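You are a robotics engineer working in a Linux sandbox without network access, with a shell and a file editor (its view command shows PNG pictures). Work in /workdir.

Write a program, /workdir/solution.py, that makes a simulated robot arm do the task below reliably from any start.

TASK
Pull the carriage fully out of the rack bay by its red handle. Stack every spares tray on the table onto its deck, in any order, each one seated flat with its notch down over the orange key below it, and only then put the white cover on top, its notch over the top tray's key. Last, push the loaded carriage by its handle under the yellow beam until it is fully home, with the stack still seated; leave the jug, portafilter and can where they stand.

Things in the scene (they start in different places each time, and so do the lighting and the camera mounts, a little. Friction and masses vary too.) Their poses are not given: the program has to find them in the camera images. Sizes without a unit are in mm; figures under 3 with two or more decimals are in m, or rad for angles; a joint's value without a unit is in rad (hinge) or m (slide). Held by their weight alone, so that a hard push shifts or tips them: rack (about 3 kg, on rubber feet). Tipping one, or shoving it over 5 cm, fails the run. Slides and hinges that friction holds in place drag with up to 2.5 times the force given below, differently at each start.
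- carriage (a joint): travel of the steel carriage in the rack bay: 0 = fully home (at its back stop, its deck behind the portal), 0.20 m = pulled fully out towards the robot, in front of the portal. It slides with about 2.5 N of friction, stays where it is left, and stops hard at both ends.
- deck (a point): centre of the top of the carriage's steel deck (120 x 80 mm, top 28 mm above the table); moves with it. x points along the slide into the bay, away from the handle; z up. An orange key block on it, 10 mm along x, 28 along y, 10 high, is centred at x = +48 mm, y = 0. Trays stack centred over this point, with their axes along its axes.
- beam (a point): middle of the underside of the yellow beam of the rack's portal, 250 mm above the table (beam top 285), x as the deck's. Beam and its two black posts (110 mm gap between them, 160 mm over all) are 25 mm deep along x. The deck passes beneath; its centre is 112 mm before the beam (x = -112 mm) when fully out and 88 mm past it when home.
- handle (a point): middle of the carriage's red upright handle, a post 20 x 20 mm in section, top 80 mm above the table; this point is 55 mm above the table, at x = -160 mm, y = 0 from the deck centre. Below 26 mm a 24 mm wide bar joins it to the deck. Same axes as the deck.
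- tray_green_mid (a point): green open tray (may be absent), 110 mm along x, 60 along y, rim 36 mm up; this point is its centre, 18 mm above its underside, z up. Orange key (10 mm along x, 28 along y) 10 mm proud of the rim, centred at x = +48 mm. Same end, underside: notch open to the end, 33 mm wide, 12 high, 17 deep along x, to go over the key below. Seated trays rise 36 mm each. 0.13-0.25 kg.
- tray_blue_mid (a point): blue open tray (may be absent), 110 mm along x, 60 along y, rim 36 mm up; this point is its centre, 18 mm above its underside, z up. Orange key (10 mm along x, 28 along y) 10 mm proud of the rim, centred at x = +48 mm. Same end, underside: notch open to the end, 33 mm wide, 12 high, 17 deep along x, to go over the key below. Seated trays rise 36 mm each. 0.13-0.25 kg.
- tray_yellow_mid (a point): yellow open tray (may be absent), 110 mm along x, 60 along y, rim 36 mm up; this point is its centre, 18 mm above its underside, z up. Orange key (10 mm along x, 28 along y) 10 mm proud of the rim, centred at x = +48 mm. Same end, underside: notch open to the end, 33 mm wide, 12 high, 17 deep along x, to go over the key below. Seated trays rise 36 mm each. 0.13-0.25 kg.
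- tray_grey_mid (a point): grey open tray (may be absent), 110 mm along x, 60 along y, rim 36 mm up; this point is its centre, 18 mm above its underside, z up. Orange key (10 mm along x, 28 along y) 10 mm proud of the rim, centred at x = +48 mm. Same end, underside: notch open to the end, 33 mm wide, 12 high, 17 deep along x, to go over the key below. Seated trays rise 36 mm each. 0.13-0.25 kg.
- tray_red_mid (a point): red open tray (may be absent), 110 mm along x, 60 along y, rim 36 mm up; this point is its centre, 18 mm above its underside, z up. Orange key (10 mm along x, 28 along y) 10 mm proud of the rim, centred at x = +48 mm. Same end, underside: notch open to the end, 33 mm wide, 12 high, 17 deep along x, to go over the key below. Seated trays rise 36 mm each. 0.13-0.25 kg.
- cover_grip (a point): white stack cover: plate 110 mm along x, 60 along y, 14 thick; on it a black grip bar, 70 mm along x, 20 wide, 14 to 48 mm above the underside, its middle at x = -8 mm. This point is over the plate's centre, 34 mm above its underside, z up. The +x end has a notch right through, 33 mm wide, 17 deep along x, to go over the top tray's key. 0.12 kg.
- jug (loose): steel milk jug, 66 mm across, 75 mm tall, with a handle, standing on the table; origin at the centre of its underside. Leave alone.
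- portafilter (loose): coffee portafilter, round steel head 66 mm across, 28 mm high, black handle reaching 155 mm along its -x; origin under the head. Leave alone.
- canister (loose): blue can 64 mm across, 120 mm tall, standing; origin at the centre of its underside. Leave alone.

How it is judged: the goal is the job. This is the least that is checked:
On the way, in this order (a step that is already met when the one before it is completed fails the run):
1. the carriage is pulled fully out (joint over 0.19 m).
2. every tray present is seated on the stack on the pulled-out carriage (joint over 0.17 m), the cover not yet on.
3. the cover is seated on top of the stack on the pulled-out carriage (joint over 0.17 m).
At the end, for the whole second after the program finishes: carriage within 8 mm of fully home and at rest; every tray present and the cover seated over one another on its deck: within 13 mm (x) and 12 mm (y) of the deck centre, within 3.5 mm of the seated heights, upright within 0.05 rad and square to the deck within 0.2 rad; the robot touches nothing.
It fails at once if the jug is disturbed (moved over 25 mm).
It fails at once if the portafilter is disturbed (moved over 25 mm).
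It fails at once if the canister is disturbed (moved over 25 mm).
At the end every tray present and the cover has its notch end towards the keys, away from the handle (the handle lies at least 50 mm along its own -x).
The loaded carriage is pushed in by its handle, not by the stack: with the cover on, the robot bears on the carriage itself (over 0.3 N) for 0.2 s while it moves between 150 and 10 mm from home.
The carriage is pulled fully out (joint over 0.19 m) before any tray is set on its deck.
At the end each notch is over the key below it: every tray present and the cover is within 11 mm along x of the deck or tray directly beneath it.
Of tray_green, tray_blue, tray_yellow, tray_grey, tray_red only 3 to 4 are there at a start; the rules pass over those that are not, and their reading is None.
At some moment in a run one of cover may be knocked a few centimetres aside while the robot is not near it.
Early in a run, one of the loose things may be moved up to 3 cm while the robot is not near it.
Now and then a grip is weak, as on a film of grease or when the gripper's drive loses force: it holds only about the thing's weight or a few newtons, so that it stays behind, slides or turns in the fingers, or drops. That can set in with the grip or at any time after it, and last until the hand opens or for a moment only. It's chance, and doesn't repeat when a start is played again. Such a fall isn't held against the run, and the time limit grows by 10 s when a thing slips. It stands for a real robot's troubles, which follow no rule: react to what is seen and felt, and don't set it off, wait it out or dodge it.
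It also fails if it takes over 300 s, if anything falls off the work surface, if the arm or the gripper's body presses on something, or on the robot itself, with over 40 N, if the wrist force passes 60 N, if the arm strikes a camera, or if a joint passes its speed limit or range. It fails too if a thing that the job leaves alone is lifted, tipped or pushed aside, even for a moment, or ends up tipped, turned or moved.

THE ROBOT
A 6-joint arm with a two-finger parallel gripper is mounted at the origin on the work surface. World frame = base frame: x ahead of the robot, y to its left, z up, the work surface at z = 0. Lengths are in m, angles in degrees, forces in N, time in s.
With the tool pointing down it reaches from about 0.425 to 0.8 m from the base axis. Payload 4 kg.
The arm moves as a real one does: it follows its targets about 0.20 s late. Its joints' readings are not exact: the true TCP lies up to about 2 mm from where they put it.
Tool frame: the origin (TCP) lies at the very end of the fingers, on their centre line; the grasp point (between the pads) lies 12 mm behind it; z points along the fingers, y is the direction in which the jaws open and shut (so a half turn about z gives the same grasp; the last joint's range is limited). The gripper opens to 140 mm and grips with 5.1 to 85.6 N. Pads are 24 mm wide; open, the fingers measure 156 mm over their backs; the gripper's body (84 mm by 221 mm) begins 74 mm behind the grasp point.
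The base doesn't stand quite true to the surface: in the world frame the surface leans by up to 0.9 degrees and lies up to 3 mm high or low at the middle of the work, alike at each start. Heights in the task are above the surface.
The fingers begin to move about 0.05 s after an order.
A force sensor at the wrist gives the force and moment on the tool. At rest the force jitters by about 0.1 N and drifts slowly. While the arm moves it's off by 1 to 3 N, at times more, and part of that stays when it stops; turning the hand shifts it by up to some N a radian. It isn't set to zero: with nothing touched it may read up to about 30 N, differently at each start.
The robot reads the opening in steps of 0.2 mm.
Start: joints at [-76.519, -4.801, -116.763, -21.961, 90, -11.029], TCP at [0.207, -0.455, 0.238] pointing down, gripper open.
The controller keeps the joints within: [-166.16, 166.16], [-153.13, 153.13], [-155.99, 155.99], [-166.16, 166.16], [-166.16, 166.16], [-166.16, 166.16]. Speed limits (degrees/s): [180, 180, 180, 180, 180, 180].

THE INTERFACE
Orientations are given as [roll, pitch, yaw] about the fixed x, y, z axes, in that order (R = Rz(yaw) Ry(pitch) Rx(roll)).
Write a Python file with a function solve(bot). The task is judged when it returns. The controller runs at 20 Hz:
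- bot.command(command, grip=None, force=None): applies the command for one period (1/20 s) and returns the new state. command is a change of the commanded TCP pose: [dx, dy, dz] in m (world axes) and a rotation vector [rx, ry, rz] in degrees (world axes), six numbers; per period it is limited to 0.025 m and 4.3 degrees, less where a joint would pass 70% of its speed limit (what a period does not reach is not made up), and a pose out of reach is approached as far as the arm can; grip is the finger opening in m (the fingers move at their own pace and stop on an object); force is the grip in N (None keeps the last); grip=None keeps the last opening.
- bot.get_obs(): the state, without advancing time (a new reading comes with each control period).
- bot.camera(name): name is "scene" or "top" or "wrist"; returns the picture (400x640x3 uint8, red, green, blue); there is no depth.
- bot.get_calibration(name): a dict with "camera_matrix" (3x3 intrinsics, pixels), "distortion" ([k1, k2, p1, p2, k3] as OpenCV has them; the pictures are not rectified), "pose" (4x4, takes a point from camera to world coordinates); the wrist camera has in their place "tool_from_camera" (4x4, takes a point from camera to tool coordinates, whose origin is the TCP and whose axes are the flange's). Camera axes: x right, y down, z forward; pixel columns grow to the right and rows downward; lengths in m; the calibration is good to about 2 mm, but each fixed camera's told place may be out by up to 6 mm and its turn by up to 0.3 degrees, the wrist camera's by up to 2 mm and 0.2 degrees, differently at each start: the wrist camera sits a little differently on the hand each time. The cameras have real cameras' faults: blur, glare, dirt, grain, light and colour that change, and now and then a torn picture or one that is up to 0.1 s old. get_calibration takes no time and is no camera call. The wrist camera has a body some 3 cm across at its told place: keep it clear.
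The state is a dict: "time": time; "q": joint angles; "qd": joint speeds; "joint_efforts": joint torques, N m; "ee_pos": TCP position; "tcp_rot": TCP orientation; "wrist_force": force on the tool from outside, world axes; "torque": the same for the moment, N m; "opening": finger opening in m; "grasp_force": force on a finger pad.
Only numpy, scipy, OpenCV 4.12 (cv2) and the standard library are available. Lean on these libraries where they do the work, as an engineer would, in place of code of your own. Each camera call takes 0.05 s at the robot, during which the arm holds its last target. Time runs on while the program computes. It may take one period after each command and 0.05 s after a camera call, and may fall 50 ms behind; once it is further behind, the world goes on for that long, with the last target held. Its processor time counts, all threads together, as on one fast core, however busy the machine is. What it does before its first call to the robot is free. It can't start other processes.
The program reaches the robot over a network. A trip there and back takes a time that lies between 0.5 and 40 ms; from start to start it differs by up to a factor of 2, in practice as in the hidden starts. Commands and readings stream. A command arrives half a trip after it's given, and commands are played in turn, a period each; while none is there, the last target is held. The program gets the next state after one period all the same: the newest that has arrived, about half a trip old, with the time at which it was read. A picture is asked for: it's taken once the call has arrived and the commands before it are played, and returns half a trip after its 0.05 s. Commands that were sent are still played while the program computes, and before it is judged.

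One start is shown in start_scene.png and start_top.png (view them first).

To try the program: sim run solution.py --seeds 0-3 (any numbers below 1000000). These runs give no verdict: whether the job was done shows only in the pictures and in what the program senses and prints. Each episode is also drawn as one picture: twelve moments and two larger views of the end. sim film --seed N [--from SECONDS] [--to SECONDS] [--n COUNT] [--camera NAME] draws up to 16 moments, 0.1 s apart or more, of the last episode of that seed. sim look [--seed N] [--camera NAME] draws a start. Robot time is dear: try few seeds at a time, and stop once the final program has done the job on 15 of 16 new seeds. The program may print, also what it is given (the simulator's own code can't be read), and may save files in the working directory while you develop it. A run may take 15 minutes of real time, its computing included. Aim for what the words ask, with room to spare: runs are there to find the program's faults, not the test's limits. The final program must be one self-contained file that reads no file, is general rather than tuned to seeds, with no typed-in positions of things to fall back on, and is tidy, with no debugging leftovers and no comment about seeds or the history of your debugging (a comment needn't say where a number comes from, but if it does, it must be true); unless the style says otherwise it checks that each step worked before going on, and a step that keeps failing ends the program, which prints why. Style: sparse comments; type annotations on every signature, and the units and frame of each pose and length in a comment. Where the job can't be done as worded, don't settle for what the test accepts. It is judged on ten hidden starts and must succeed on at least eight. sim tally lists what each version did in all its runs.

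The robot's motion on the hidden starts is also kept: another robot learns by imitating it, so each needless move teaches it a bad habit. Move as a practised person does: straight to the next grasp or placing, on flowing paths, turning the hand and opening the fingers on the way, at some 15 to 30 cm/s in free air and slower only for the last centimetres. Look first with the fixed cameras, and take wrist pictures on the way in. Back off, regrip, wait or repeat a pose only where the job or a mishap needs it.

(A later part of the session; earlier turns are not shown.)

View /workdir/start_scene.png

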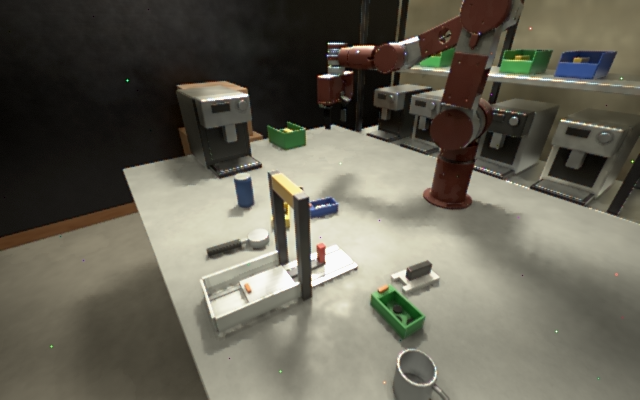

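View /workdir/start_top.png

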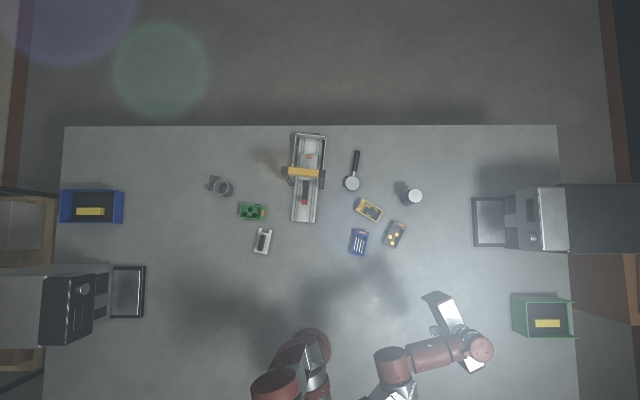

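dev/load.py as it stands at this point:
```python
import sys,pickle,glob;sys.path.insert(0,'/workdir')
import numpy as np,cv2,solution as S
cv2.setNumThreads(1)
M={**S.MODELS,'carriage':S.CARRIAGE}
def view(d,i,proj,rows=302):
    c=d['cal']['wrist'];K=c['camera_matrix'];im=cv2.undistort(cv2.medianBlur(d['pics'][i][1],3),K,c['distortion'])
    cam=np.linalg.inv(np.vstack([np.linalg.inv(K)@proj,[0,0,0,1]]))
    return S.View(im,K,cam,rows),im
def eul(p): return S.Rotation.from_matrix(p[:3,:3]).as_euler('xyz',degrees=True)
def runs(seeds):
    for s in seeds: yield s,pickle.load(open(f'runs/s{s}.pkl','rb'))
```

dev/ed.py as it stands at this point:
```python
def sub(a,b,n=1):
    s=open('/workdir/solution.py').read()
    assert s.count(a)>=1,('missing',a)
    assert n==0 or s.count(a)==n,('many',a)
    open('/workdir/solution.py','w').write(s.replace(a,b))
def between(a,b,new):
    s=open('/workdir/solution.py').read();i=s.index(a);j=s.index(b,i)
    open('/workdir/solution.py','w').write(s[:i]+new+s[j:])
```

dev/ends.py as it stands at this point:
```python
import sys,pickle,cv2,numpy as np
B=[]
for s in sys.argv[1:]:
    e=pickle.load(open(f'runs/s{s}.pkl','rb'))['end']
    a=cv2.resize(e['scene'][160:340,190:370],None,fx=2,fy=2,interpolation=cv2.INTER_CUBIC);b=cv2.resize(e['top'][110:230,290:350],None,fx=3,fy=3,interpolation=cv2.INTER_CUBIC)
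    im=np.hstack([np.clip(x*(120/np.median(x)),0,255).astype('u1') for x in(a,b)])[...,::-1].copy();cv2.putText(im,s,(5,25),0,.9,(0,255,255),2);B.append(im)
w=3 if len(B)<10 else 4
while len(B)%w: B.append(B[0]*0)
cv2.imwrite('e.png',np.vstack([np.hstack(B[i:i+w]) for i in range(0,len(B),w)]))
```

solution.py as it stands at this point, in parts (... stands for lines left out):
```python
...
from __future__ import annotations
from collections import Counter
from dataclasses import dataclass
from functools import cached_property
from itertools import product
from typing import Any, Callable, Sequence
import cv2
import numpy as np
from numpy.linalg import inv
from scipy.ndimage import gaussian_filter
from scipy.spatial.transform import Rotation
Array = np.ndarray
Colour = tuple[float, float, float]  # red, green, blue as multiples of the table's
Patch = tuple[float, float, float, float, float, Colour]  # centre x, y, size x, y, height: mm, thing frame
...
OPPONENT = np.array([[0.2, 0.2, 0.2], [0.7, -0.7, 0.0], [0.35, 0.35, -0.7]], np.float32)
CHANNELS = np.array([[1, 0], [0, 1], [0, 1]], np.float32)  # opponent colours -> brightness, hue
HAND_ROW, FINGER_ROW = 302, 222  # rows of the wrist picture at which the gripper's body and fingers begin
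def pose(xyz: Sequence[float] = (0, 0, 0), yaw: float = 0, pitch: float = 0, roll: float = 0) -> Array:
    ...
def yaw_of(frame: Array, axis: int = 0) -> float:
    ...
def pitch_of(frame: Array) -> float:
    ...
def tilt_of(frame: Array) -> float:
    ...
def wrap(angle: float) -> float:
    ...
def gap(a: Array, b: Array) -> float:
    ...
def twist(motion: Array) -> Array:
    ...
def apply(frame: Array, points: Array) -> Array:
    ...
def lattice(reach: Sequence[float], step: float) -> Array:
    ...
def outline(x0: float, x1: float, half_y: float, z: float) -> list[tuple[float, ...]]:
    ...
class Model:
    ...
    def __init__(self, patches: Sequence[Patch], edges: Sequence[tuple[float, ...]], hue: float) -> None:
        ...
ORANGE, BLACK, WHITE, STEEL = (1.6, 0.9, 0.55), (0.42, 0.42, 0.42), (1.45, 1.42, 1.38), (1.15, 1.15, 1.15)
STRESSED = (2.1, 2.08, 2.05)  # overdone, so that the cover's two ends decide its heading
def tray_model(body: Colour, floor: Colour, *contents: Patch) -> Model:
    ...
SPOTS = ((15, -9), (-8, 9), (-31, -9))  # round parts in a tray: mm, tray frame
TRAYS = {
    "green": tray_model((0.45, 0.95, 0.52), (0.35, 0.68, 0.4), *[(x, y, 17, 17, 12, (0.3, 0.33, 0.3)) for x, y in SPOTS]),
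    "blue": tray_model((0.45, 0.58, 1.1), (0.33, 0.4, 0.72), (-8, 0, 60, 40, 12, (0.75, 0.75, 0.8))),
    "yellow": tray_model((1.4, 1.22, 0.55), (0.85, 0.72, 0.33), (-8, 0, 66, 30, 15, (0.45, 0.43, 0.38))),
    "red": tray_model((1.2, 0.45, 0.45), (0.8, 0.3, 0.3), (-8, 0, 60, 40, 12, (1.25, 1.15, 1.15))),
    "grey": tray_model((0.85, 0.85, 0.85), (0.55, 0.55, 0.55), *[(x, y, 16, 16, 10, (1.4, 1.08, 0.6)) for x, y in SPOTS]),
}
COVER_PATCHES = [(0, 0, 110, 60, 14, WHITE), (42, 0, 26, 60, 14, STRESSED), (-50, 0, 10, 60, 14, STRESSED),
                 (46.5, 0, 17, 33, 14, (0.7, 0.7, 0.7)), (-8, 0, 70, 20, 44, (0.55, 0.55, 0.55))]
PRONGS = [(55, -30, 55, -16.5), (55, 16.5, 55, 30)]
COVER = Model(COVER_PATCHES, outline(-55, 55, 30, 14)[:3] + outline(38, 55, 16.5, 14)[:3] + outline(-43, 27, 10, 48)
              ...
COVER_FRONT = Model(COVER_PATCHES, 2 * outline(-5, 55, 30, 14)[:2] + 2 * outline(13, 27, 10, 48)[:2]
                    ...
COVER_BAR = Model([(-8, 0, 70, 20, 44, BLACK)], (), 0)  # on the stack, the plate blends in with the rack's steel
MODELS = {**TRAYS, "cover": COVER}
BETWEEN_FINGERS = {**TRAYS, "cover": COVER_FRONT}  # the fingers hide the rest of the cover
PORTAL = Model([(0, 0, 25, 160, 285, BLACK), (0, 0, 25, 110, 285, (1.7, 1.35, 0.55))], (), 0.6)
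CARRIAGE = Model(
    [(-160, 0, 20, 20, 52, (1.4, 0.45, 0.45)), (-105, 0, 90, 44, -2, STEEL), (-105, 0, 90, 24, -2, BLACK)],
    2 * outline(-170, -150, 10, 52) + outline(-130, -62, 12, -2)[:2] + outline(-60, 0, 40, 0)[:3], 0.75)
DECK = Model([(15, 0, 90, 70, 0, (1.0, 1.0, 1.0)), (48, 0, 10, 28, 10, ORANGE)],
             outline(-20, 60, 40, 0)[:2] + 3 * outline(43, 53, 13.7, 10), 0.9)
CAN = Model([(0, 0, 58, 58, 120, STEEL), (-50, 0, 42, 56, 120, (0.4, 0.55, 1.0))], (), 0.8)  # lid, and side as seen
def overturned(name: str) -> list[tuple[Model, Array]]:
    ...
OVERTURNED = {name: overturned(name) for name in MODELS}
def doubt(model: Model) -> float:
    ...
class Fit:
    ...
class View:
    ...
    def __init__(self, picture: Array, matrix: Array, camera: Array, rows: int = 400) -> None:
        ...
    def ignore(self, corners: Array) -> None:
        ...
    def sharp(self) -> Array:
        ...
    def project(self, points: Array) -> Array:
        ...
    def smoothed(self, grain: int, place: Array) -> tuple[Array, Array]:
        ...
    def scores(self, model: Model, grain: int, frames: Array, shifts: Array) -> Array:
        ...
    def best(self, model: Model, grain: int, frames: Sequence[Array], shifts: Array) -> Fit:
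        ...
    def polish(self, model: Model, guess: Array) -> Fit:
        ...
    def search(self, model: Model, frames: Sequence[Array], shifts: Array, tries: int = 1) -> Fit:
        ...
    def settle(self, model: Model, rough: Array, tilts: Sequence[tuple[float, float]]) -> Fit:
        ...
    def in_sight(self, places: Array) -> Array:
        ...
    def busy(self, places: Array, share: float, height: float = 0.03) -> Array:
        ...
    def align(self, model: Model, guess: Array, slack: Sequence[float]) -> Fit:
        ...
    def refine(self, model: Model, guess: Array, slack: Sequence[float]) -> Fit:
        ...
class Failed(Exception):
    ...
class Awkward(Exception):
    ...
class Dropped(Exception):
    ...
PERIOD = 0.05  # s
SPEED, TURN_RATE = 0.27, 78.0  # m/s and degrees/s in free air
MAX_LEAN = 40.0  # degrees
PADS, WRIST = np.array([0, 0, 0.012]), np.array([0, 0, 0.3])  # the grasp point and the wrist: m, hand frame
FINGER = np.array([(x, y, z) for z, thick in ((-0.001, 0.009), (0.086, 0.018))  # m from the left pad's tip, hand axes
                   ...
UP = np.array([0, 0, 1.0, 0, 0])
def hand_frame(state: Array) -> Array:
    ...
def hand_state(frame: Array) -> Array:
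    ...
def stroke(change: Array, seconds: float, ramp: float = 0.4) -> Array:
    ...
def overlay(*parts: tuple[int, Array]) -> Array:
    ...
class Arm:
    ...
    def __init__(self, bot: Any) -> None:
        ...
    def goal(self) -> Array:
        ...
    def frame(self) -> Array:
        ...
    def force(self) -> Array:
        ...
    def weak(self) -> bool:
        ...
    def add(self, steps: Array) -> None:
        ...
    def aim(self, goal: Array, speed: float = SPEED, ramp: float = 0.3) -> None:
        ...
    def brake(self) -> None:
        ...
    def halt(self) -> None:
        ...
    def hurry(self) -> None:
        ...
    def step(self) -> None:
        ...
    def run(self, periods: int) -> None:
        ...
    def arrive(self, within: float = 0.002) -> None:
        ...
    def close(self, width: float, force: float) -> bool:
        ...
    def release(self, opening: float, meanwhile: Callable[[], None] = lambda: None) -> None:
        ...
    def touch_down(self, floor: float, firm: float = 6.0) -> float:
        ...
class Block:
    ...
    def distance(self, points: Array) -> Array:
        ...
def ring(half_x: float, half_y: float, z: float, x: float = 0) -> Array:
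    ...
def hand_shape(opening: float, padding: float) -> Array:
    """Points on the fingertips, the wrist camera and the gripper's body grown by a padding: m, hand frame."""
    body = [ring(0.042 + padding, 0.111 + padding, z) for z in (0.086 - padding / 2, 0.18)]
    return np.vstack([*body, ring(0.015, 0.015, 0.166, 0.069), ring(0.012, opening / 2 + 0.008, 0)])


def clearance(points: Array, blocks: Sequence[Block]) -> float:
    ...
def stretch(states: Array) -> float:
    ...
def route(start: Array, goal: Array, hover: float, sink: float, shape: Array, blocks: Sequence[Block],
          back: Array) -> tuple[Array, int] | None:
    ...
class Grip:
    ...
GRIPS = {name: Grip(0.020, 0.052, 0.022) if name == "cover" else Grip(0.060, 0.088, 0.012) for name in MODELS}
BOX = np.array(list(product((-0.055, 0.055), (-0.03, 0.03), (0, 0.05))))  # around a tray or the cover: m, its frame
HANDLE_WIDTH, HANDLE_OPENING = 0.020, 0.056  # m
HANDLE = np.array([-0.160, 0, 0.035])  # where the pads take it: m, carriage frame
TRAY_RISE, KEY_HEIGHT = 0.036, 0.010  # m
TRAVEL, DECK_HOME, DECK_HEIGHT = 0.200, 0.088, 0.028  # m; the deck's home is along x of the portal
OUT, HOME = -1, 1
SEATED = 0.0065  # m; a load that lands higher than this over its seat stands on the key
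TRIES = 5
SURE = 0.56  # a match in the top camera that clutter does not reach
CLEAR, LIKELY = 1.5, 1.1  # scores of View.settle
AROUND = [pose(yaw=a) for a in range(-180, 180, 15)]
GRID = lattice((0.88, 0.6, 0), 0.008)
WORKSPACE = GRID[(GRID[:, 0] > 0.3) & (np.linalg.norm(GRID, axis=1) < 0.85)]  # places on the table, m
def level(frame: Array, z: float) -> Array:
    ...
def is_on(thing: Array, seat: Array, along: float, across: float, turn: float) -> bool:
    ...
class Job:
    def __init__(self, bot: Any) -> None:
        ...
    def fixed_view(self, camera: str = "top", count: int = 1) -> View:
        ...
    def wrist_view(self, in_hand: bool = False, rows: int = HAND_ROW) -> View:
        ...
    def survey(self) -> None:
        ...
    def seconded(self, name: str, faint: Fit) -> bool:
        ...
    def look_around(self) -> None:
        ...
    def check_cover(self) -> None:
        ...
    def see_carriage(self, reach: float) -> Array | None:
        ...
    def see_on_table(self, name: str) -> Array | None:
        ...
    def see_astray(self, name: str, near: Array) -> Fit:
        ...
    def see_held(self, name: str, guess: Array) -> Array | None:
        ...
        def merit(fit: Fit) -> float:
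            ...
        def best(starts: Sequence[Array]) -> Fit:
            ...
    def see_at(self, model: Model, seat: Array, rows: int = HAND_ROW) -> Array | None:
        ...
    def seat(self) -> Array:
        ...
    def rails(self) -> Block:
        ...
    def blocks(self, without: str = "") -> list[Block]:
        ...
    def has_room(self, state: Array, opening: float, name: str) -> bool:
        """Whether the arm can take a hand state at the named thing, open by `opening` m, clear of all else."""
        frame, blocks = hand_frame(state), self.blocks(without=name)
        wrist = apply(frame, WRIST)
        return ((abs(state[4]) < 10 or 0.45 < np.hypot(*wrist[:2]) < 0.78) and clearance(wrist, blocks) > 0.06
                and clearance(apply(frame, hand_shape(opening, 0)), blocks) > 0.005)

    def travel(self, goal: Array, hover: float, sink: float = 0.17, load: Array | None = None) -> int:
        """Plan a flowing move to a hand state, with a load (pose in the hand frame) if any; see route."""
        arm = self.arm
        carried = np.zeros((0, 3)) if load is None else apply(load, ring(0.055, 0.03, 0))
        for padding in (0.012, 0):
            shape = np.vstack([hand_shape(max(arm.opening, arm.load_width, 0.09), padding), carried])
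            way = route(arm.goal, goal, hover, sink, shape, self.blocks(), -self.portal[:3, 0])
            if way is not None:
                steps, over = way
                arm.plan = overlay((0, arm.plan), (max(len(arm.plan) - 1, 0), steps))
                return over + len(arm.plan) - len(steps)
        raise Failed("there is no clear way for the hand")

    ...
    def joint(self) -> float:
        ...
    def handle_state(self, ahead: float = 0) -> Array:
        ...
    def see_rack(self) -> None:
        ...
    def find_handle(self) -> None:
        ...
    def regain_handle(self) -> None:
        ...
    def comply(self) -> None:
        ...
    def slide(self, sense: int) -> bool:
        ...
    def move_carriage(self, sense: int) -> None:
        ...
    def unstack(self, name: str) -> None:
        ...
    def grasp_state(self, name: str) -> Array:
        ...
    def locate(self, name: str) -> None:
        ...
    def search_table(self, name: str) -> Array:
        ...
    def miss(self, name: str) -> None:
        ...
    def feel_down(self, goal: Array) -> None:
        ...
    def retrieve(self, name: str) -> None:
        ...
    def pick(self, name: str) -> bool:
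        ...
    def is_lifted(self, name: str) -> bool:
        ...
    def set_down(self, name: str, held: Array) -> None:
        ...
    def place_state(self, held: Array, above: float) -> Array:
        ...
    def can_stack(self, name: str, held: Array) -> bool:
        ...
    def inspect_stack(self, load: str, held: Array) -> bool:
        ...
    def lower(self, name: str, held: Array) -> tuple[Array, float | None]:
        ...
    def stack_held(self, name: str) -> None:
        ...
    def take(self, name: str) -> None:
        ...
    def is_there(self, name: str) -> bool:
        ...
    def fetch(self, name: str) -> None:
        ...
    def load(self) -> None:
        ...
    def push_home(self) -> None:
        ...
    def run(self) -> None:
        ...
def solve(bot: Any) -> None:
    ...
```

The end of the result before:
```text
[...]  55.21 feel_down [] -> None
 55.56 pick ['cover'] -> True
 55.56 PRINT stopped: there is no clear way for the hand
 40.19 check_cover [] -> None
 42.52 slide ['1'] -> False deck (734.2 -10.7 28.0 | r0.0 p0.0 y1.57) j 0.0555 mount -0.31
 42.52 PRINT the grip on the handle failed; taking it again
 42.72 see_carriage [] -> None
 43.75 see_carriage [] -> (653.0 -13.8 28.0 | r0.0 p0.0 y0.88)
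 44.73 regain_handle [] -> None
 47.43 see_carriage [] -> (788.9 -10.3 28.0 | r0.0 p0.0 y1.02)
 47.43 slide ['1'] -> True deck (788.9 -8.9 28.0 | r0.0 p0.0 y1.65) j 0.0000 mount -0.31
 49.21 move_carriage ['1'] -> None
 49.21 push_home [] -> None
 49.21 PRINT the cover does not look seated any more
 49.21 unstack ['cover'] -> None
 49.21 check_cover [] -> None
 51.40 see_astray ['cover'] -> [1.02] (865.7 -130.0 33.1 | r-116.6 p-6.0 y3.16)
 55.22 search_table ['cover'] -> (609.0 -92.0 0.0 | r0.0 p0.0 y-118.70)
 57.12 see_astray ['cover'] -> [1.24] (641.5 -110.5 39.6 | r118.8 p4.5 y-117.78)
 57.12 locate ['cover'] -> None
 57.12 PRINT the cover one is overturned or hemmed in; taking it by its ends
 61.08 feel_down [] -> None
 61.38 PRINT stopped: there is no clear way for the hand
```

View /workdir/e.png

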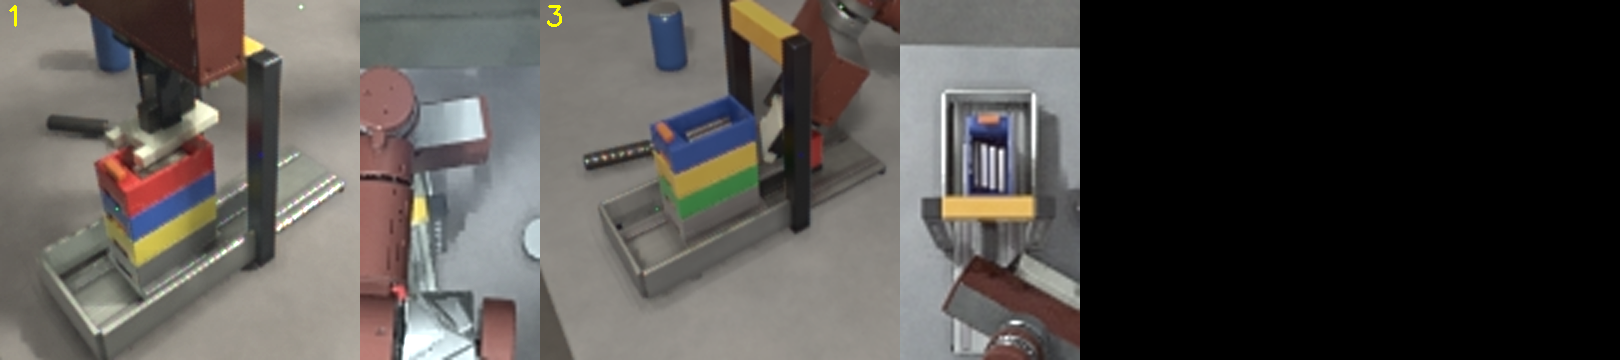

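```bash
cd /workdir && cat > dev/t_route.py <<'E'
import sys,re;sys.path.insert(0,'dev')
from load import *
class A:
    plan=np.zeros((0,5));opening=0;load_width=.02
    @property
    def frame(s): return S.hand_frame(s.goal)
    def brake(s): pass
class J(S.Job):
    def __init__(s): s.arm=A()
def mk(s,deck,cov):
    d=pickle.load(open(f'runs/s{s}.pkl','rb'));j=J();j.deck=deck;j.portal=deck@S.pose((-.088,0,-.028));j.can=S.pose((.66,-.46,0));j.loose={}
    j.stack={str(k):S.pose((-.002,0,.036*k)) for k in range(4)};j.arm.goal=d['log'][-1][3]
    j.spots={str(i):f[3] for i,f in enumerate(d['fits'][:8]) if f[2] in S.MODELS and f[4]>.6}
    held=np.linalg.inv(j.arm.frame)@cov;print(j.arm.goal.round(3),held[:3,3].round(3),eul(held).round());return j,held
r=S.route
def rr(start,goal,hover,sink,shape,blocks,back):
    print(' route',start.round(3),goal.round(3),hover)
    for st in(start,np.r_[goal[:2],hover,goal[3:]]): print('  ',[round(float(b.distance(S.apply(S.hand_frame(st),shape)).min()),3) for b in blocks],S.stretch(st[None]))
    w=r(start,goal,hover,sink,shape,blocks,back);print('  ',w is not None);return w
S.route=rr
j,h=mk(1,S.pose((.7983,.0559,.028),7.9),S.pose((.777,.0283,.1702),31.35));print(j.can_stack('cover',h))
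j2,h2=mk(3,S.pose((.7889,-.0089,.028),1.65),S.pose((.6415,-.1105,.0396),-117.8,4.5,118.8));j2.arm.load_width=.11
for jj,hh in((j,h),(j2,h2)):
    try: jj.lower('cover',hh) if jj.can_stack('cover',hh) else jj.set_down('cover',hh)
    except Exception as e: print(repr(e))
E
python3 dev/t_route.py
```

```text
[ 0.778  0.028  0.191  7.353 -0.859] [-0.001  0.    -0.021] [-0. -1. 24.]
True
[  0.638  -0.107   0.035 -27.779  30.   ] [ 0.007 -0.001  0.002] [ 89.   4. -92.]
 route [ 0.778  0.028  0.191  7.353 -0.859] [0.797 0.056 0.205 7.9   0.   ] 0.22285232924301343
   [0.0, 0.363, 0.11, 0.0, 0.007] 0.9008714278169045
   [0.011, 0.404, 0.148, 0.029, 0.021] 0.9467476288012925
   False
 route [ 0.778  0.028  0.191  7.353 -0.859] [0.797 0.056 0.205 7.9   0.   ] 0.22285232924301343
   [0.0, 0.379, 0.11, 0.0, 0.007] 0.9008714278169045
   [0.011, 0.42, 0.148, 0.029, 0.021] 0.9467476288012925
   False
Failed('there is no clear way for the hand')
 route [  0.638  -0.107   0.035 -27.779  30.   ] [ 4.95000e-01 -3.81000e-01  5.50000e-02 -1.93765e+02 -4.00000e+01] 0.075
   [0.0, 0.212, 0.022, 0.029, 0.127] 0.6570674216176169
   [0.243, 0.093, 0.273, 0.306, 0.393] 0.6236544670044036
   False
 route [  0.638  -0.107   0.035 -27.779  30.   ] [ 4.95000e-01 -3.81000e-01  5.50000e-02 -1.93765e+02 -4.00000e+01] 0.075
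   [0.0, 0.23, 0.019, 0.046, 0.132] 0.6570674216176169
   [0.261, 0.093, 0.286, 0.324, 0.41] 0.6236544670044036
   False
Failed('there is no clear way for the hand')
```

```bash
cd /workdir && cat > dev/e17.py <<'E'
import sys;sys.path.insert(0,'dev')
from ed import *
sub('''        carried = np.zeros((0, 3)) if load is None else apply(load, ring(0.055, 0.03, 0))
        for padding in (0.012, 0):
            shape = np.vstack([hand_shape(max(arm.opening, arm.load_width, 0.09), padding), carried])
''','''        for padding, share in ((0.012, 1), (0, 0.5)):  # the tighter outline is for the cramped space by the portal
            shape = hand_shape(max(arm.opening, arm.load_width, 0.09), padding)
            if load is not None:
                shape = np.vstack([shape, apply(load, share * ring(0.055, 0.03, 0))])
''')
E
python3 dev/e17.py && python3 dev/t_route.py 2>&1 | cut -c1-150
```

```text
[ 0.778  0.028  0.191  7.353 -0.859] [-0.001  0.    -0.021] [-0. -1. 24.]
True
[  0.638  -0.107   0.035 -27.779  30.   ] [ 0.007 -0.001  0.002] [ 89.   4. -92.]
 route [ 0.778  0.028  0.191  7.353 -0.859] [0.797 0.056 0.205 7.9   0.   ] 0.22285232924301343
   [0.0, 0.363, 0.11, 0.0, 0.007] 0.9008714278169045
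   [0.011, 0.404, 0.148, 0.029, 0.021] 0.9467476288012925
   False
 route [ 0.778  0.028  0.191  7.353 -0.859] [0.797 0.056 0.205 7.9   0.   ] 0.22285232924301343
   [0.01, 0.379, 0.131, 0.0, 0.035] 0.9008714278169045
   [0.04, 0.42, 0.169, 0.03, 0.023] 0.9467476288012925
   True
AttributeError("'A' object has no attribute 'step'")
 route [  0.638  -0.107   0.035 -27.779  30.   ] [ 4.95000e-01 -3.81000e-01  5.50000e-02 -1.93765e+02 -4.00000e+01] 0.075
   [0.0, 0.212, 0.022, 0.029, 0.127] 0.6570674216176169
   [0.243, 0.093, 0.273, 0.306, 0.393] 0.6236544670044036
   False
 route [  0.638  -0.107   0.035 -27.779  30.   ] [ 4.95000e-01 -3.81000e-01  5.50000e-02 -1.93765e+02 -4.00000e+01] 0.075
   [0.005, 0.23, 0.019, 0.046, 0.144] 0.6570674216176169
   [0.261, 0.104, 0.286, 0.324, 0.41] 0.6236544670044036
   True
AttributeError("'A' object has no attribute 'arrive'")
```

```bash
cd /workdir && cat > dev/e18.py <<'E'
import sys;sys.path.insert(0,'dev')
from ed import *
sub('''    """Points on the fingertips, the wrist camera and the gripper's body grown by a padding: m, hand frame."""''','''    """Points on the fingertips, the camera, the wrist and the gripper's body grown by a padding: m, hand frame."""''')
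sub("ring(0.015, 0.015, 0.166, 0.069), ring(0.012, opening / 2 + 0.008, 0)])","ring(0.015, 0.015, 0.166, 0.069), ring(0.012, opening / 2 + 0.008, 0),\n                      ring(0.045, 0.045, 0.26)])")
between('''        frame, blocks = hand_frame(state), self.blocks(without=name)''','    def travel(','''        frame = hand_frame(state)
        in_reach = abs(state[4]) < 10 or 0.45 < np.hypot(*apply(frame, WRIST)[:2]) < 0.78
        return in_reach and clearance(apply(frame, hand_shape(opening, 0)), self.blocks(without=name)) > 0.005

''')
E
python3 dev/e18.py && awk 'length>120{print FILENAME": "FNR": "length}' solution.py; python3 -m pyflakes solution.py 2>&1 | head; sed -n 110,200p solution.py; sed -n 590,1300p solution.py
```

```text
solution.py: 120: 123
solution.py: 125: 122
solution.py: 129: 122
solution.py: 161: 123
solution.py: 754: 121
solution.py: 1076: 123
            pieces += [a + np.linspace(0.12, 0.88, 7)[:, None] * (b - a) for a, b in zip(ends, ends[1:])]
        self.edges = np.array(pieces) / 1000  # piece, point, xyz: m, thing frame


ORANGE, BLACK, WHITE, STEEL = (1.6, 0.9, 0.55), (0.42, 0.42, 0.42), (1.45, 1.42, 1.38), (1.15, 1.15, 1.15)
STRESSED = (2.1, 2.08, 2.05)  # overdone, so that the cover's two ends decide its heading


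def tray_model(body: Colour, floor: Colour, *contents: Patch) -> Model:
    patches = [(0, 0, 110, 60, 36, body), (-8, 0, 86, 52, 18, floor), *contents, (48, 0, 10, 28, 46, ORANGE)]
    return Model(patches, outline(-55, 55, 30, 36)[:3] + outline(-51, 35, 26, 36) + 3 * outline(43.7, 53.3, 13.7, 46), 0.7)


SPOTS = ((15, -9), (-8, 9), (-31, -9))  # round parts in a tray: mm, tray frame
TRAYS = {
    "green": tray_model((0.45, 0.95, 0.52), (0.35, 0.68, 0.4), *[(x, y, 17, 17, 12, (0.3, 0.33, 0.3)) for x, y in SPOTS]),
    "blue": tray_model((0.45, 0.58, 1.1), (0.33, 0.4, 0.72), (-8, 0, 60, 40, 12, (0.75, 0.75, 0.8))),
    "yellow": tray_model((1.4, 1.22, 0.55), (0.85, 0.72, 0.33), (-8, 0, 66, 30, 15, (0.45, 0.43, 0.38))),
    "red": tray_model((1.2, 0.45, 0.45), (0.8, 0.3, 0.3), (-8, 0, 60, 40, 12, (1.25, 1.15, 1.15))),
    "grey": tray_model((0.85, 0.85, 0.85), (0.55, 0.55, 0.55), *[(x, y, 16, 16, 10, (1.4, 1.08, 0.6)) for x, y in SPOTS]),
}
COVER_PATCHES = [(0, 0, 110, 60, 14, WHITE), (42, 0, 26, 60, 14, STRESSED), (-50, 0, 10, 60, 14, STRESSED),
                 (46.5, 0, 17, 33, 14, (0.7, 0.7, 0.7)), (-8, 0, 70, 20, 44, (0.55, 0.55, 0.55))]
PRONGS = [(55, -30, 55, -16.5), (55, 16.5, 55, 30)]
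COVER = Model(COVER_PATCHES, outline(-55, 55, 30, 14)[:3] + outline(38, 55, 16.5, 14)[:3] + outline(-43, 27, 10, 48)
              + [(*tip, 14) for tip in PRONGS], 0)
COVER_FRONT = Model(COVER_PATCHES, 2 * outline(-5, 55, 30, 14)[:2] + 2 * outline(13, 27, 10, 48)[:2]
                    + 3 * [(27, -10, 27, 10, 48)] + 2 * [(27, -8, 27, 8, 14)] + [(*tip, 7) for tip in PRONGS]
                    + outline(38, 55, 16.5, 7)[:2] + [(38, -16, 38, 16, 0), (38, -30, 38, 30, 14)], 0)
COVER_BAR = Model([(-8, 0, 70, 20, 44, BLACK)], (), 0)  # on the stack, the plate blends in with the rack's steel
MODELS = {**TRAYS, "cover": COVER}
BETWEEN_FINGERS = {**TRAYS, "cover": COVER_FRONT}  # the fingers hide the rest of the cover
PORTAL = Model([(0, 0, 25, 160, 285, BLACK), (0, 0, 25, 110, 285, (1.7, 1.35, 0.55))], (), 0.6)
CARRIAGE = Model(
    [(-160, 0, 20, 20, 52, (1.4, 0.45, 0.45)), (-105, 0, 90, 44, -2, STEEL), (-105, 0, 90, 24, -2, BLACK)],
    2 * outline(-170, -150, 10, 52) + outline(-130, -62, 12, -2)[:2] + outline(-60, 0, 40, 0)[:3], 0.75)
DECK = Model([(15, 0, 90, 70, 0, (1.0, 1.0, 1.0)), (48, 0, 10, 28, 10, ORANGE)],
             outline(-20, 60, 40, 0)[:2] + 3 * outline(43, 53, 13.7, 10), 0.9)
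CAN = Model([(0, 0, 58, 58, 120, STEEL), (-50, 0, 42, 56, 120, (0.4, 0.55, 1.0))], (), 0.8)  # lid, and side as seen


def overturned(name: str) -> list[tuple[Model, Array]]:
    """Looks of a thing on its back and on either side, each with the thing's pose in that model's frame."""
    body = MODELS[name].body
    notch = tuple(0.6 * c for c in body)
    hue, top = {"cover": (0, 48), "grey": (0.3, 41)}.get(name, (0.95, 41))
    back = Model([(0, 0, 110, 60, top, body), (46.5, 0, 17, 33, top, notch)],
                 outline(-55, 55, 30, top)[:3] + 2 * outline(38, 55, 16.5, top)[:3], hue)
    out = [(back, pose((0, 0, top / 1000), roll=180))]
    for s in (1, -1):
        if name == "cover":  # it rests on the edges of the plate and of the bar
            patches = [(0, -6 * s, 110, 42, 40, STEEL), (0, -21 * s, 110, 12, 55, WHITE), (-8, -37 * s, 70, 20, 22, BLACK)]
            edges = [(-55, -15 * s, 55, -15 * s, 59), (-55, -27 * s, 55, -27 * s, 52), (-43, -46 * s, 27, -46 * s, 18),
                     *2 * [(x, -15 * s, x, -27 * s, 55) for x in (-55, 55)]]
            out.append((Model(patches, edges, hue), pose((0, 0, 0.033), roll=120 * s)))
        else:  # the key is overdone, as it alone tells the side
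            patches = [(0, 0, 110, 36, 60, body), (48, -23 * s, 10, 10, 44, (3, 0.9, 0.3))]
            edges = outline(-55, 55, 18, 60) + 2 * [(x, -19 * s, x, -28 * s, 44) for x in (43, 53)]
            out.append((Model(patches, edges, hue), pose((0, 0.018 * s, 0.03), roll=90 * s)))
    return out


OVERTURNED = {name: overturned(name) for name in MODELS}


def doubt(model: Model) -> float:
    """What to take off the score of an overturned look: any oblong fits its plain face, a shadow too."""
    return 0.0 if model in MODELS.values() else 0.15 + 0.15 * model.weights[0]


@dataclass
class Fit:
    pose: Array  # of the thing, in the frame its view was placed in
    score: float


class View:
    """An undistorted picture in log opponent colours, and the pose of the camera that took it."""

    def __init__(self, picture: Array, matrix: Array, camera: Array, rows: int = 400) -> None:
        self.picture = picture = picture[:rows]
        brightness = np.median(picture[::8, ::8])
        self.dark, floor = brightness < 12, 0.12 * brightness + 2
        self.colours = cv2.transform(cv2.LUT(picture, np.log(np.arange(256) + floor).astype(np.float32)), OPPONENT)
        self.projection = matrix @ inv(camera)[:3]
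        self.focal, self.eye = matrix[0, 0], camera[:3, 3]
        self.blurred: dict[int, tuple[Array, Array]] = {}

    def ignore(self, corners: Array) -> None:
        """Give the table's colour to what a convex body (corners in m) hides."""
        table = np.median(self.colours[::16, ::16], (0, 1))
CLEAR, LIKELY = 1.5, 1.1  # scores of View.settle
AROUND = [pose(yaw=a) for a in range(-180, 180, 15)]
GRID = lattice((0.88, 0.6, 0), 0.008)
WORKSPACE = GRID[(GRID[:, 0] > 0.3) & (np.linalg.norm(GRID, axis=1) < 0.85)]  # places on the table, m


def level(frame: Array, z: float) -> Array:
    """The frame set upright at the height z (m)."""
    return pose((*frame[:2, 3], z), yaw_of(frame))


def is_on(thing: Array, seat: Array, along: float, across: float, turn: float) -> bool:
    """Whether a thing lies flat on a seat, within distances (m) along and across it and a turn (degrees)."""
    error = inv(seat) @ thing
    return bool((abs(error[:3, 3]) < (along, across, 0.007)).all() and abs(yaw_of(error)) < turn
                and tilt_of(error) < 3.6)


class Job:
    def __init__(self, bot: Any) -> None:
        self.bot, self.arm = bot, Arm(bot)
        self.fixed = {name: dict(bot.get_calibration(name)) for name in ("top", "scene")}
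        wrist = bot.get_calibration("wrist")
        self.matrix = np.array(wrist["camera_matrix"])
        self.mount = pose(roll=180) @ wrist["tool_from_camera"]  # the wrist camera in the hand frame
        self.mount_slack = 1.5  # how far that may still be out sideways, mm
        self.rectify = cv2.initUndistortRectifyMap(self.matrix, np.array(wrist["distortion"]), None, self.matrix,
                                                   (640, 400), cv2.CV_16SC2)
        self.portal, self.deck, self.can = np.eye(4), np.eye(4), np.eye(4)
        self.loose: dict[str, Array] = {}  # things still to be stacked
        self.spots: dict[str, Array] = {}  # where they lay on the table
        self.stack: dict[str, Array] = {}  # seated things, lowest first, in the carriage frame
        self.doubtful = ""  # a fourth tray that the fixed cameras are not sure of
        self.astray: set[str] = set()  # things that have fallen or been knocked to an unknown pose
        self.shaken = False  # the stack needs a look before the next thing goes on
        self.track: list[Array] = []  # where the grasp point has been while it moved the handle, m
        self.unloaded = np.zeros(3)  # wrist force before the handle was gripped, N

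    # Looking

    def fixed_view(self, camera: str = "top", count: int = 1) -> View:
        picture = np.median([self.bot.camera(camera) for _ in range(count)], 0).astype(np.uint8)
        return View(picture, self.fixed[camera]["camera_matrix"], self.fixed[camera]["pose"])

    def wrist_view(self, in_hand: bool = False, rows: int = HAND_ROW) -> View:
        """A wrist picture placed in the world frame, or in the hand frame."""
        self.arm.hurry()
        self.arm.obs = self.bot.get_obs()
        before, asked = self.arm.frame, self.arm.obs["time"]
        picture = cv2.medianBlur(self.bot.camera("wrist"), 3)
        self.arm.obs = self.bot.get_obs()
        share = 1 - PERIOD / max(self.arm.obs["time"] - asked, PERIOD)  # it was taken a period before it came
        moved = inv(before) @ self.arm.frame
        hand = before @ twist(share * np.r_[moved[:3, 3], Rotation.from_matrix(moved[:3, :3]).as_rotvec()])
        hand = np.eye(4) if in_hand else hand
        view = View(cv2.remap(picture, *self.rectify, cv2.INTER_LINEAR), self.matrix, hand @ self.mount, rows)
        for side in (1, -1):
            view.ignore(apply(hand, (FINGER + (0, self.arm.obs["opening"] / 2, 0)) * (1, side, 1)))
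        return view

    def survey(self) -> None:
        """Find the rack, the trays, the cover and the can with the fixed cameras."""
        for _ in range(TRIES):
            view = self.fixed_view(count=3)
            portal = view.search(PORTAL, [pose(yaw=a) for a in range(-40, 41, 8)], view.busy(WORKSPACE, 0.15, 0.285), 2)
            rails = lattice((0.108, 0.012, 0), 0.003) @ portal.pose[:3, :3].T
            carriage = view.best(CARRIAGE, 4, [portal.pose @ pose((DECK_HOME - TRAVEL / 2, 0, DECK_HEIGHT))], rails)
            carriage = view.best(CARRIAGE, 4, [carriage.pose], lattice((0.003, 0.003, 0), 0.001))
            local = apply(inv(portal.pose), WORKSPACE)
            places = view.busy(WORKSPACE[(abs(local[:, 1]) > 0.09) | (local[:, 0] < -0.22)], 0.2)
            fits = {name: view.search(model, AROUND, places, 3) for name, model in {**MODELS, "can": CAN}.items()}
            found: dict[str, Array] = {}
            for name in sorted(fits, key=lambda n: (n in TRAYS and fits[n].score < SURE, -fits[n].score)):
                fit, trays = fits[name], len(set(found) & set(TRAYS))
                if fit.score < 0.35 or any(gap(fit.pose, other) < 0.08 for other in found.values()):
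                    continue
                if name not in TRAYS or (trays < 4 and (fit.score > SURE or self.seconded(name, fit))):
                    found[name] = fit.pose
                elif trays < 4 and fit.score > 0.49:
                    found[name] = fit.pose
                    self.doubtful = name if trays == 3 else ""
            if min(portal.score, carriage.score) > SURE and {"cover", "can"} <= set(found) and len(found) >= 5:
                self.portal, self.deck, self.can = portal.pose, carriage.pose, found.pop("can")
                self.loose = found
                return
        raise Failed("the top camera does not show the rack, the cover, the can and three trays")

    def seconded(self, name: str, faint: Fit) -> bool:
        """Whether the scene camera bears out a tray that shows only faintly from above."""
        fit = self.fixed_view("scene").search(MODELS[name], [faint.pose], lattice((0.016, 0.016, 0), 0.008))
        return faint.score + fit.score > 0.92

    def look_around(self) -> None:
        """See from above whether the things on the table have been moved."""
        view = self.fixed_view()
        for name in set(self.loose) - self.astray:
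            reach, turn = (0.08, 60) if name == "cover" else (0.032, 15)  # m, degrees
            fit = view.search(MODELS[name], [self.loose[name] @ pose(yaw=a) for a in range(-turn, turn + 1, 15)],
                              lattice((reach, reach, 0), 0.008))
            if fit.score > SURE:
                self.loose[name] = fit.pose
        can = view.search(CAN, [self.can], lattice((0.04, 0.04, 0), 0.008))
        if can.score > SURE:
            self.can = can.pose

    def check_cover(self) -> None:
        """See from above that the cover is still seated; if not, it is loose again."""
        if "cover" not in self.stack:
            return
        seat = self.deck @ self.stack["cover"]
        for _ in range(3):
            fit = self.fixed_view().search(COVER_BAR, [seat], lattice((0.008, 0.008, 0), 0.008))
            if fit.score > 0.65 and is_on(fit.pose, seat, 0.012, 0.012, 7):
                return
        print("the cover does not look seated any more")
        self.unstack("cover")

    def see_carriage(self, reach: float) -> Array | None:
        """The deck's pose from the wrist, if it is within reach (m) along the slide of where it is thought to be."""
        view = self.wrist_view()
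        rough = view.search(CARRIAGE, [self.deck], lattice((reach, 0.024, 0), 0.008) @ self.deck[:3, :3].T)
        fit = view.refine(CARRIAGE, rough.pose, (3, 4, 1.5, 0.3, 0.3, 2))
        return level(fit.pose, self.deck[2, 3]) if rough.score > 0.5 and fit.score > 0.45 else None

    def see_on_table(self, name: str) -> Array | None:
        """The pose of a thing that lies on the table below the hand."""
        view, model, known = self.wrist_view(), MODELS[name], self.loose[name]
        rough = view.search(model, [known @ pose(yaw=a + b) for a in (0, 180) for b in range(-45, 46, 15)],
                            lattice((0.056, 0.056, 0), 0.008), 2)
        fit = view.refine(model, rough.pose, (3, 3, 4, 0.7, 0.7, 3))
        as_expected = is_on(rough.pose, level(known, 0), 0.015, 0.015, 10)
        if rough.score < 0.45 or (rough.score + fit.score < LIKELY + 0.1 and not as_expected):
            return known if view.dark else None
        return level(fit.pose if fit.score > 0.5 else rough.pose, 0)

    def see_astray(self, name: str, near: Array) -> Fit:
        """The best fit (see View.settle) of a thing that has come to rest anyhow near a pose below the hand."""
        view = self.wrist_view()
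        for _ in range(3):
            view = self.wrist_view() if view.dark else view
        around = lattice((0.16, 0.16, 0), 0.008) + (*near[:2, 3], 0)
        levels = [around[self.rails().distance(around) > 0]]
        if gap(near, self.deck) < 0.16:
            levels.append(lattice((0.056, 0.056, 0), 0.008) + (*self.deck[:2, 3], self.seat()[2, 3]))
        tilts = list(product((0, -18, 18), (0, -15, 15, -30, 30)))
        best = Fit(near, 0.0)
        for (model, lying), places in product([(MODELS[name], np.eye(4)), *OVERTURNED[name]], levels):
            view.blurred.clear()
            rough = view.search(model, AROUND, view.in_sight(places), 2).pose
            fits = [view.settle(model, rough @ pose(yaw=a), tilts[:1]) for a in (0, 180)]
            if model is MODELS[name] and fits[0].score < CLEAR:
                fits += [view.settle(model, pose((0, 0, z)) @ rough, tilts) for z in (0, 0.015)]
            for fit in fits:
                if fit.score - doubt(model) > best.score and fit.pose[2, 3] > -0.012:
< truncated lines 252-464 >
...nd_frame(goal), hand_shape(0.14, 0.012)), self.blocks()) < 0.012:
                goal += 0.01 * UP
            arm.run(min(self.travel(goal, goal[2]), 10))
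            arm.opening = 0.14
            arm.arrive()
            fit = self.see_astray(name, near)
            if (fit.score > CLEAR and tilt_of(fit.pose) < 45) or (fit.score > LIKELY and gap(fit.pose, near) < 0.04):
                flat = tilt_of(fit.pose) < 6 and fit.pose[2, 3] < 0.012
                self.loose[name] = level(fit.pose, 0) if flat else fit.pose
                self.shaken |= gap(fit.pose, self.deck) < 0.16
                return
            near = fit.pose if fit.score > LIKELY + 0.15 and attempt % 2 == 0 else self.search_table(name)
        raise Failed(f"the {name} one is not to be found")

    def search_table(self, name: str) -> Array:
        """Draw the hand back and find the likeliest place of a lost thing with the top camera."""
        park = hand_state(self.deck @ pose((self.joint() - TRAVEL + HANDLE[0], 0, 0.22)))
        self.travel(park, park[2])
        self.arm.arrive(0.01)
        view = self.fixed_view(count=3)
        taken = [self.rails(), *self.blocks(without=name)]
        places = view.busy(WORKSPACE[np.all([block.distance(WORKSPACE) > 0.02 for block in taken], 0)], 0.3)
        fits = [view.search(MODELS[name], AROUND, places, 3),
                view.search(MODELS[name], AROUND, lattice((0.056, 0.056, 0), 0.008) + self.seat()[:3, 3])]
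        if max(fit.score for fit in fits) < 0.7:  # things turn over by falling off the stack
            places = places[np.linalg.norm(places - self.deck[:3, 3], axis=1) < 0.3]
            for model, _ in OVERTURNED[name]:
                fit = view.search(model, AROUND, places, 2)
                fits.append(Fit(fit.pose, fit.score - doubt(model)))
        return max(fits, key=lambda f: f.score).pose

    def miss(self, name: str) -> None:
        """Open the empty fingers and have the thing looked for afresh."""
        print(f"missed the {name} one")
        self.arm.release(min(max(self.arm.obs["opening"] + 0.02, GRIPS[name].opening), 0.14))
        if name in self.astray:  # the wrist camera has been misled
            self.loose[name] = level(self.search_table(name), 0)
        self.astray.add(name)

    def feel_down(self, goal: Array) -> None:
        """Bring the open fingers to a hand state on a thing that may be leaning on something."""
        self.travel(goal + 0.035 * UP, goal[2] + 0.06, 0.12)
        self.arm.arrive(0.01)
        self.arm.touch_down(goal[2] + 0.004, firm=5)

    def retrieve(self, name: str) -> None:
        """Take an overturned or hemmed-in thing by its ends to a free spot, turning it towards upright."""
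        arm, thing = self.arm, self.loose[name]
        options = []
        for turn, lean in product((90, -90), range(-30, 31, 15)):
            across = thing @ pose(yaw=turn)
            hand = pose(apply(thing, np.array([0, 0, 0.014])), yaw_of(across, 1) - 90, -lean) @ pose(-PADS)
            hand[2, 3] = max(hand[2, 3], 0.006 + 0.0002 * abs(lean))
            state = hand_state(hand)
            tilt_left = max(abs(wrap(lean + pitch_of(across))) - MAX_LEAN, 0)
            if abs(wrap(state[3] - yaw_of(hand))) < 6 and self.has_room(state, 0.14, name):
                options.append((tilt_left + 0.3 * abs(lean) + 0.03 * abs(state[3] - arm.goal[3]), state))
        if not options:
            raise Failed(f"there is no room to grip the {name} one")
        arm.opening = 0.14
        self.astray.add(name)
        self.feel_down(min(options, key=lambda o: o[0])[1])
        arm.close(0.093, 30)  # or the full length, unless a finger enters the cover's notch
        if arm.obs["opening"] < 0.087:
            self.miss(name)
            return
        arm.load_width = arm.obs["opening"]
        self.set_down(name, inv(arm.frame) @ self.loose.pop(name))

    def pick(self, name: str) -> bool:
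        """Grip a loose thing; true if it is between the fingers."""
        arm, grip, goal = self.arm, GRIPS[name], self.grasp_state(name)
        if name in self.astray:
            arm.opening = grip.opening + 0.008
            self.feel_down(goal)
            return arm.close(grip.width, 30)
        if np.linalg.norm(goal - arm.goal) < 0.001:
            return arm.close(grip.width, 30)
        for hover in (0.1, 0.06, 0.06):  # m above the grasp
            over = self.travel(goal, goal[2] + hover)
            arm.run(min(over, 8))
            arm.opening = grip.opening
            arm.run(max(over - 8, 0) + 2 * (hover > 0.06))
            seen = self.see_on_table(name)
            if seen is None:
                arm.brake()
                arm.arrive()
                seen = self.see_on_table(name)
                if seen is None:
                    return False
            self.loose[name] = seen
            goal = self.grasp_state(name)
            change = goal - arm.goal
            if np.linalg.norm(change[:2]) < 0.014 and np.linalg.norm(change[3:]) < 10:
                arm.aim(goal, 0.17, 0.25)
                arm.arrive(0.005)
                return arm.close(grip.width, 30)
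            arm.brake()
        return False

    def is_lifted(self, name: str) -> bool:
        return self.arm.frame[2, 3] > GRIPS[name].height + 0.008

    def set_down(self, name: str, held: Array) -> None:
        """Put the load (pose in the hand frame) on a free spot of the table, to be gripped afresh."""
        arm, grip = self.arm, GRIPS[name]
        if not self.is_lifted(name) and self.can_stack(name, held):
            self.loose[name] = level(arm.frame @ held, 0)
            arm.halt()
            arm.release(grip.opening)
            arm.aim(self.grasp_state(name), 0.1, 0.2)
            arm.arrive(0.004)
            return
        arm.brake()
        free = [spot for spot in self.spots.values() if all(gap(spot, other) > 0.12 for other in self.loose.values())]
        options = []
        for spot, turn in product(free or [self.spots[name]], (0, 180, 90, -90)):
            goal = hand_state(spot @ pose(yaw=turn) @ inv(held))
            goal[2] = grip.height
            far_out = apply(hand_frame(goal), WRIST)[0] * abs(goal[4]) / 15  # a leaning hand hangs low on that side
            options.append((gap(spot, arm.frame) + 0.2 * (turn != 0) + far_out + 9 * (not self.has_room(goal, 0.14, name)),
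                            goal))
        goal = min(options, key=lambda o: o[0])[1]
        goal[2] = 0.055
        self.travel(goal, goal[2] + 0.02, 0.15, level(held, -0.045))
        arm.arrive(0.01)
        arm.touch_down(min(grip.height, abs(held[2, 3])), firm=10)
        self.loose[name] = level(arm.frame @ held, 0)
        arm.release(min(arm.obs["opening"] + 0.03, 0.14))

    def place_state(self, held: Array, above: float) -> Array:
        """Hand state that has the load (pose in the hand frame) `above` m over its seat.

        The hand leans to level a load that hangs notch down; the beam does not let it lean the other way.
        """
        pitch = pitch_of(held)
        lean = pitch * (pitch > 4)
        droop = 0.055 * max(np.sin(np.radians(abs(pitch - lean) - 2.5)), 0)  # of the lower end
        return hand_state(self.seat() @ pose((0, 0, above + droop)) @ inv(pose(held[:3, 3] * (1, 0, 1), pitch=lean)))

    def can_stack(self, name: str, held: Array) -> bool:
        """Whether a load (pose in the hand frame) sits in the fingers so that it can be put on its seat."""
        x, _, z = held[:3, 3]
        return (held[0, 0] > 0 and -8 < pitch_of(held) < 20 and -0.026 < x < 0.016 and z > -GRIPS[name].height - 0.016
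                and all(self.has_room(self.place_state(held, above), 0.09, name) for above in (0, 0.04)))

    def inspect_stack(self, load: str, held: Array) -> bool:
        """With the load held to one side, measure what it is to go on; false if that has to be restacked."""
        seat = self.seat()
        side = np.sign(apply(inv(seat), self.arm.frame[:3, 3])[1]) or 1
        goal = self.place_state(held, 0.03) + np.r_[seat[:3, 1] * side * 0.075, 0, 0]
        self.travel(goal, goal[2], 0.1, held)
        self.arm.arrive()
        self.see_held(load, held)
        name = next(reversed(self.stack), "")
        for _ in range(3):
            below = self.deck @ self.stack[name] if name else self.deck
            seen = self.see_at(MODELS[name] if name else DECK, below, FINGER_ROW)
            if seen is None:
                continue
            seen_level = level(seen, below[2, 3])
            if not name:
                self.portal, self.deck = seen_level @ inv(self.deck) @ self.portal, seen_level
                return True
            if is_on(seen, level(self.deck, below[2, 3]), 0.01, 0.008, 7):
                self.stack[name] = inv(self.deck) @ seen_level
                return True
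        if name:
            print(f"the {name} tray has been shifted on the stack")
            self.unstack(name)
        return not name

    def lower(self, name: str, held: Array) -> tuple[Array, float | None]:
        """Carry the load over its seat and lower it until it lands.

        Returns its pose in the hand frame and how far (m) above the seat it landed, None if it needs a new grip.
        """
        arm = self.arm
        start = self.place_state(held, KEY_HEIGHT + 0.002)
        weak = 0  # periods
        for _ in range(self.travel(start, start[2] + 0.018, 0.1, held)):
            arm.step()
            weak = (weak + 1) * arm.weak
            if weak > 2 * self.is_lifted(name) and gap(arm.frame, self.deck) > 0.13:
                return held, None
        seen = self.see_held(name, held)
        if seen is None or not self.can_stack(name, seen):
            return held if seen is None else seen, None
        held = seen
        arm.aim(self.place_state(held, KEY_HEIGHT + 0.002), 0.1, 0.2)
        arm.run(len(arm.plan) - 2)
        height = arm.touch_down(self.place_state(held, 0)[2])
        seen = self.see_held(name, held) if height > SEATED else None  # it may only have slid down in the fingers
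        return (held, height) if seen is None else (seen, height + seen[2, 3] - held[2, 3])

    def stack_held(self, name: str) -> None:
        """Seat the gripped thing on the stack, or else leave it loose for another try."""
        arm, grip = self.arm, GRIPS[name]
        held = inv(arm.frame) @ self.loose.pop(name)
        held = pose(held[:3, 3] * (1, 0, 1), 180 * (held[0, 0] < 0), pitch_of(held))
        arm.load_width = grip.width
        for _ in range(3):
            inspect = self.shaken and self.joint() > TRAVEL / 2  # behind the portal there is no room for it
            if not self.can_stack(name, held) or (inspect and not self.inspect_stack(name, held)):
                break
            held, height = self.lower(name, held)
            if height is None:
                print(f"the grip on the {name} one is not sound")
                break
            self.shaken = True
            if height > SEATED:
                print(f"the {name} one landed {height * 1000:.0f} mm too high")
                continue
            seat = self.seat()
            arm.release(grip.opening, self.look_around)
            self.stack[name] = inv(self.deck) @ seat @ pose((0, 0, 0.6 * np.clip(height, -0.003, 0.005)))
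            for _ in range(3):
                seen = self.see_at(BETWEEN_FINGERS[name], seat)
                if seen is not None and is_on(seen, seat, 0.0065, 0.004, 3):
                    self.shaken = False
                    return
            print(f"the {name} one does not look seated")
            self.unstack(name)
            return
        self.set_down(name, held)

    def take(self, name: str) -> None:
        """Grip a loose thing and stack it, or bring it to where that can be done."""
        try:
            if self.pick(name):
                self.astray.discard(name)
                self.stack_held(name)
            else:
                self.miss(name)
        except Awkward:
            print(f"the {name} one is overturned or hemmed in; taking it by its ends")
            self.retrieve(name)

    def is_there(self, name: str) -> bool:
        """Look at a doubtful tray from a safe height."""
        goal = hand_state(level(self.loose[name], 0.135))
        self.travel(goal, goal[2])
        self.arm.arrive(0.01)
        return any(self.see_on_table(name) is not None for _ in range(2))

    def fetch(self, name: str) -> None:
        """One try at getting a loose thing onto the stack."""
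        arm = self.arm
        if name == self.doubtful:
            self.doubtful = ""
            if not self.is_there(name):
                del self.loose[name], self.spots[name]
                return
        if name in self.astray:
            self.locate(name)
            if (name != "cover" or len(self.loose) == 1) and is_on(self.loose[name], self.seat(), 0.005, 0.003, 3):
                self.stack[name] = inv(self.deck) @ level(self.loose.pop(name), self.seat()[2, 3])
                self.astray.discard(name)
                self.shaken = False
                return
            if self.loose[name][2, 3] == 0 and gap(self.loose[name], self.deck) > 0.16:
                self.astray.discard(name)
        try:
            self.take(name)
        except Dropped:
            print(f"the {name} one has slipped out of the fingers")
            self.loose[name] = level(arm.frame, 0)
            self.astray.add(name)
            arm.brake()
            arm.release(GRIPS[name].opening)

    def load(self) -> None:
        """Stack the trays, the farthest first while the stack is low, and then the cover."""
        tries: Counter[str] = Counter()
        while self.loose:
            name = max(self.loose, key=lambda n: (n in self.astray, n != "cover", gap(self.loose[n], self.deck)))
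            tries[name] += 1
            if tries[name] > 2 * TRIES:
                raise Failed(f"the {name} one cannot be seated on the stack")
            self.fetch(name)

    def push_home(self) -> None:
        """Go to the handle and, if the cover is still seated, push the carriage home."""
        self.arm.opening = HANDLE_OPENING
        self.travel(self.handle_state(), self.deck[2, 3] + 0.08)
        self.arm.arrive(0.005)
        self.check_cover()
        if not self.loose:
            self.move_carriage(HOME)

    def run(self) -> None:
        self.survey()
        self.find_handle()
        self.move_carriage(OUT)
        for _ in range(TRIES):
            self.load()
            if self.joint() > 0.004:
                self.push_home()
                self.check_cover()
            if not self.loose:
                return
        raise Failed("the cover does not stay seated")


def solve(bot: Any) -> None:
    cv2.setNumThreads(1)
    job = Job(bot)
    try:
        job.run()
        print(f"done: {', '.join(job.stack)} stacked and the carriage home")
    except Failed as error:
        print(f"stopped: {error}")
```

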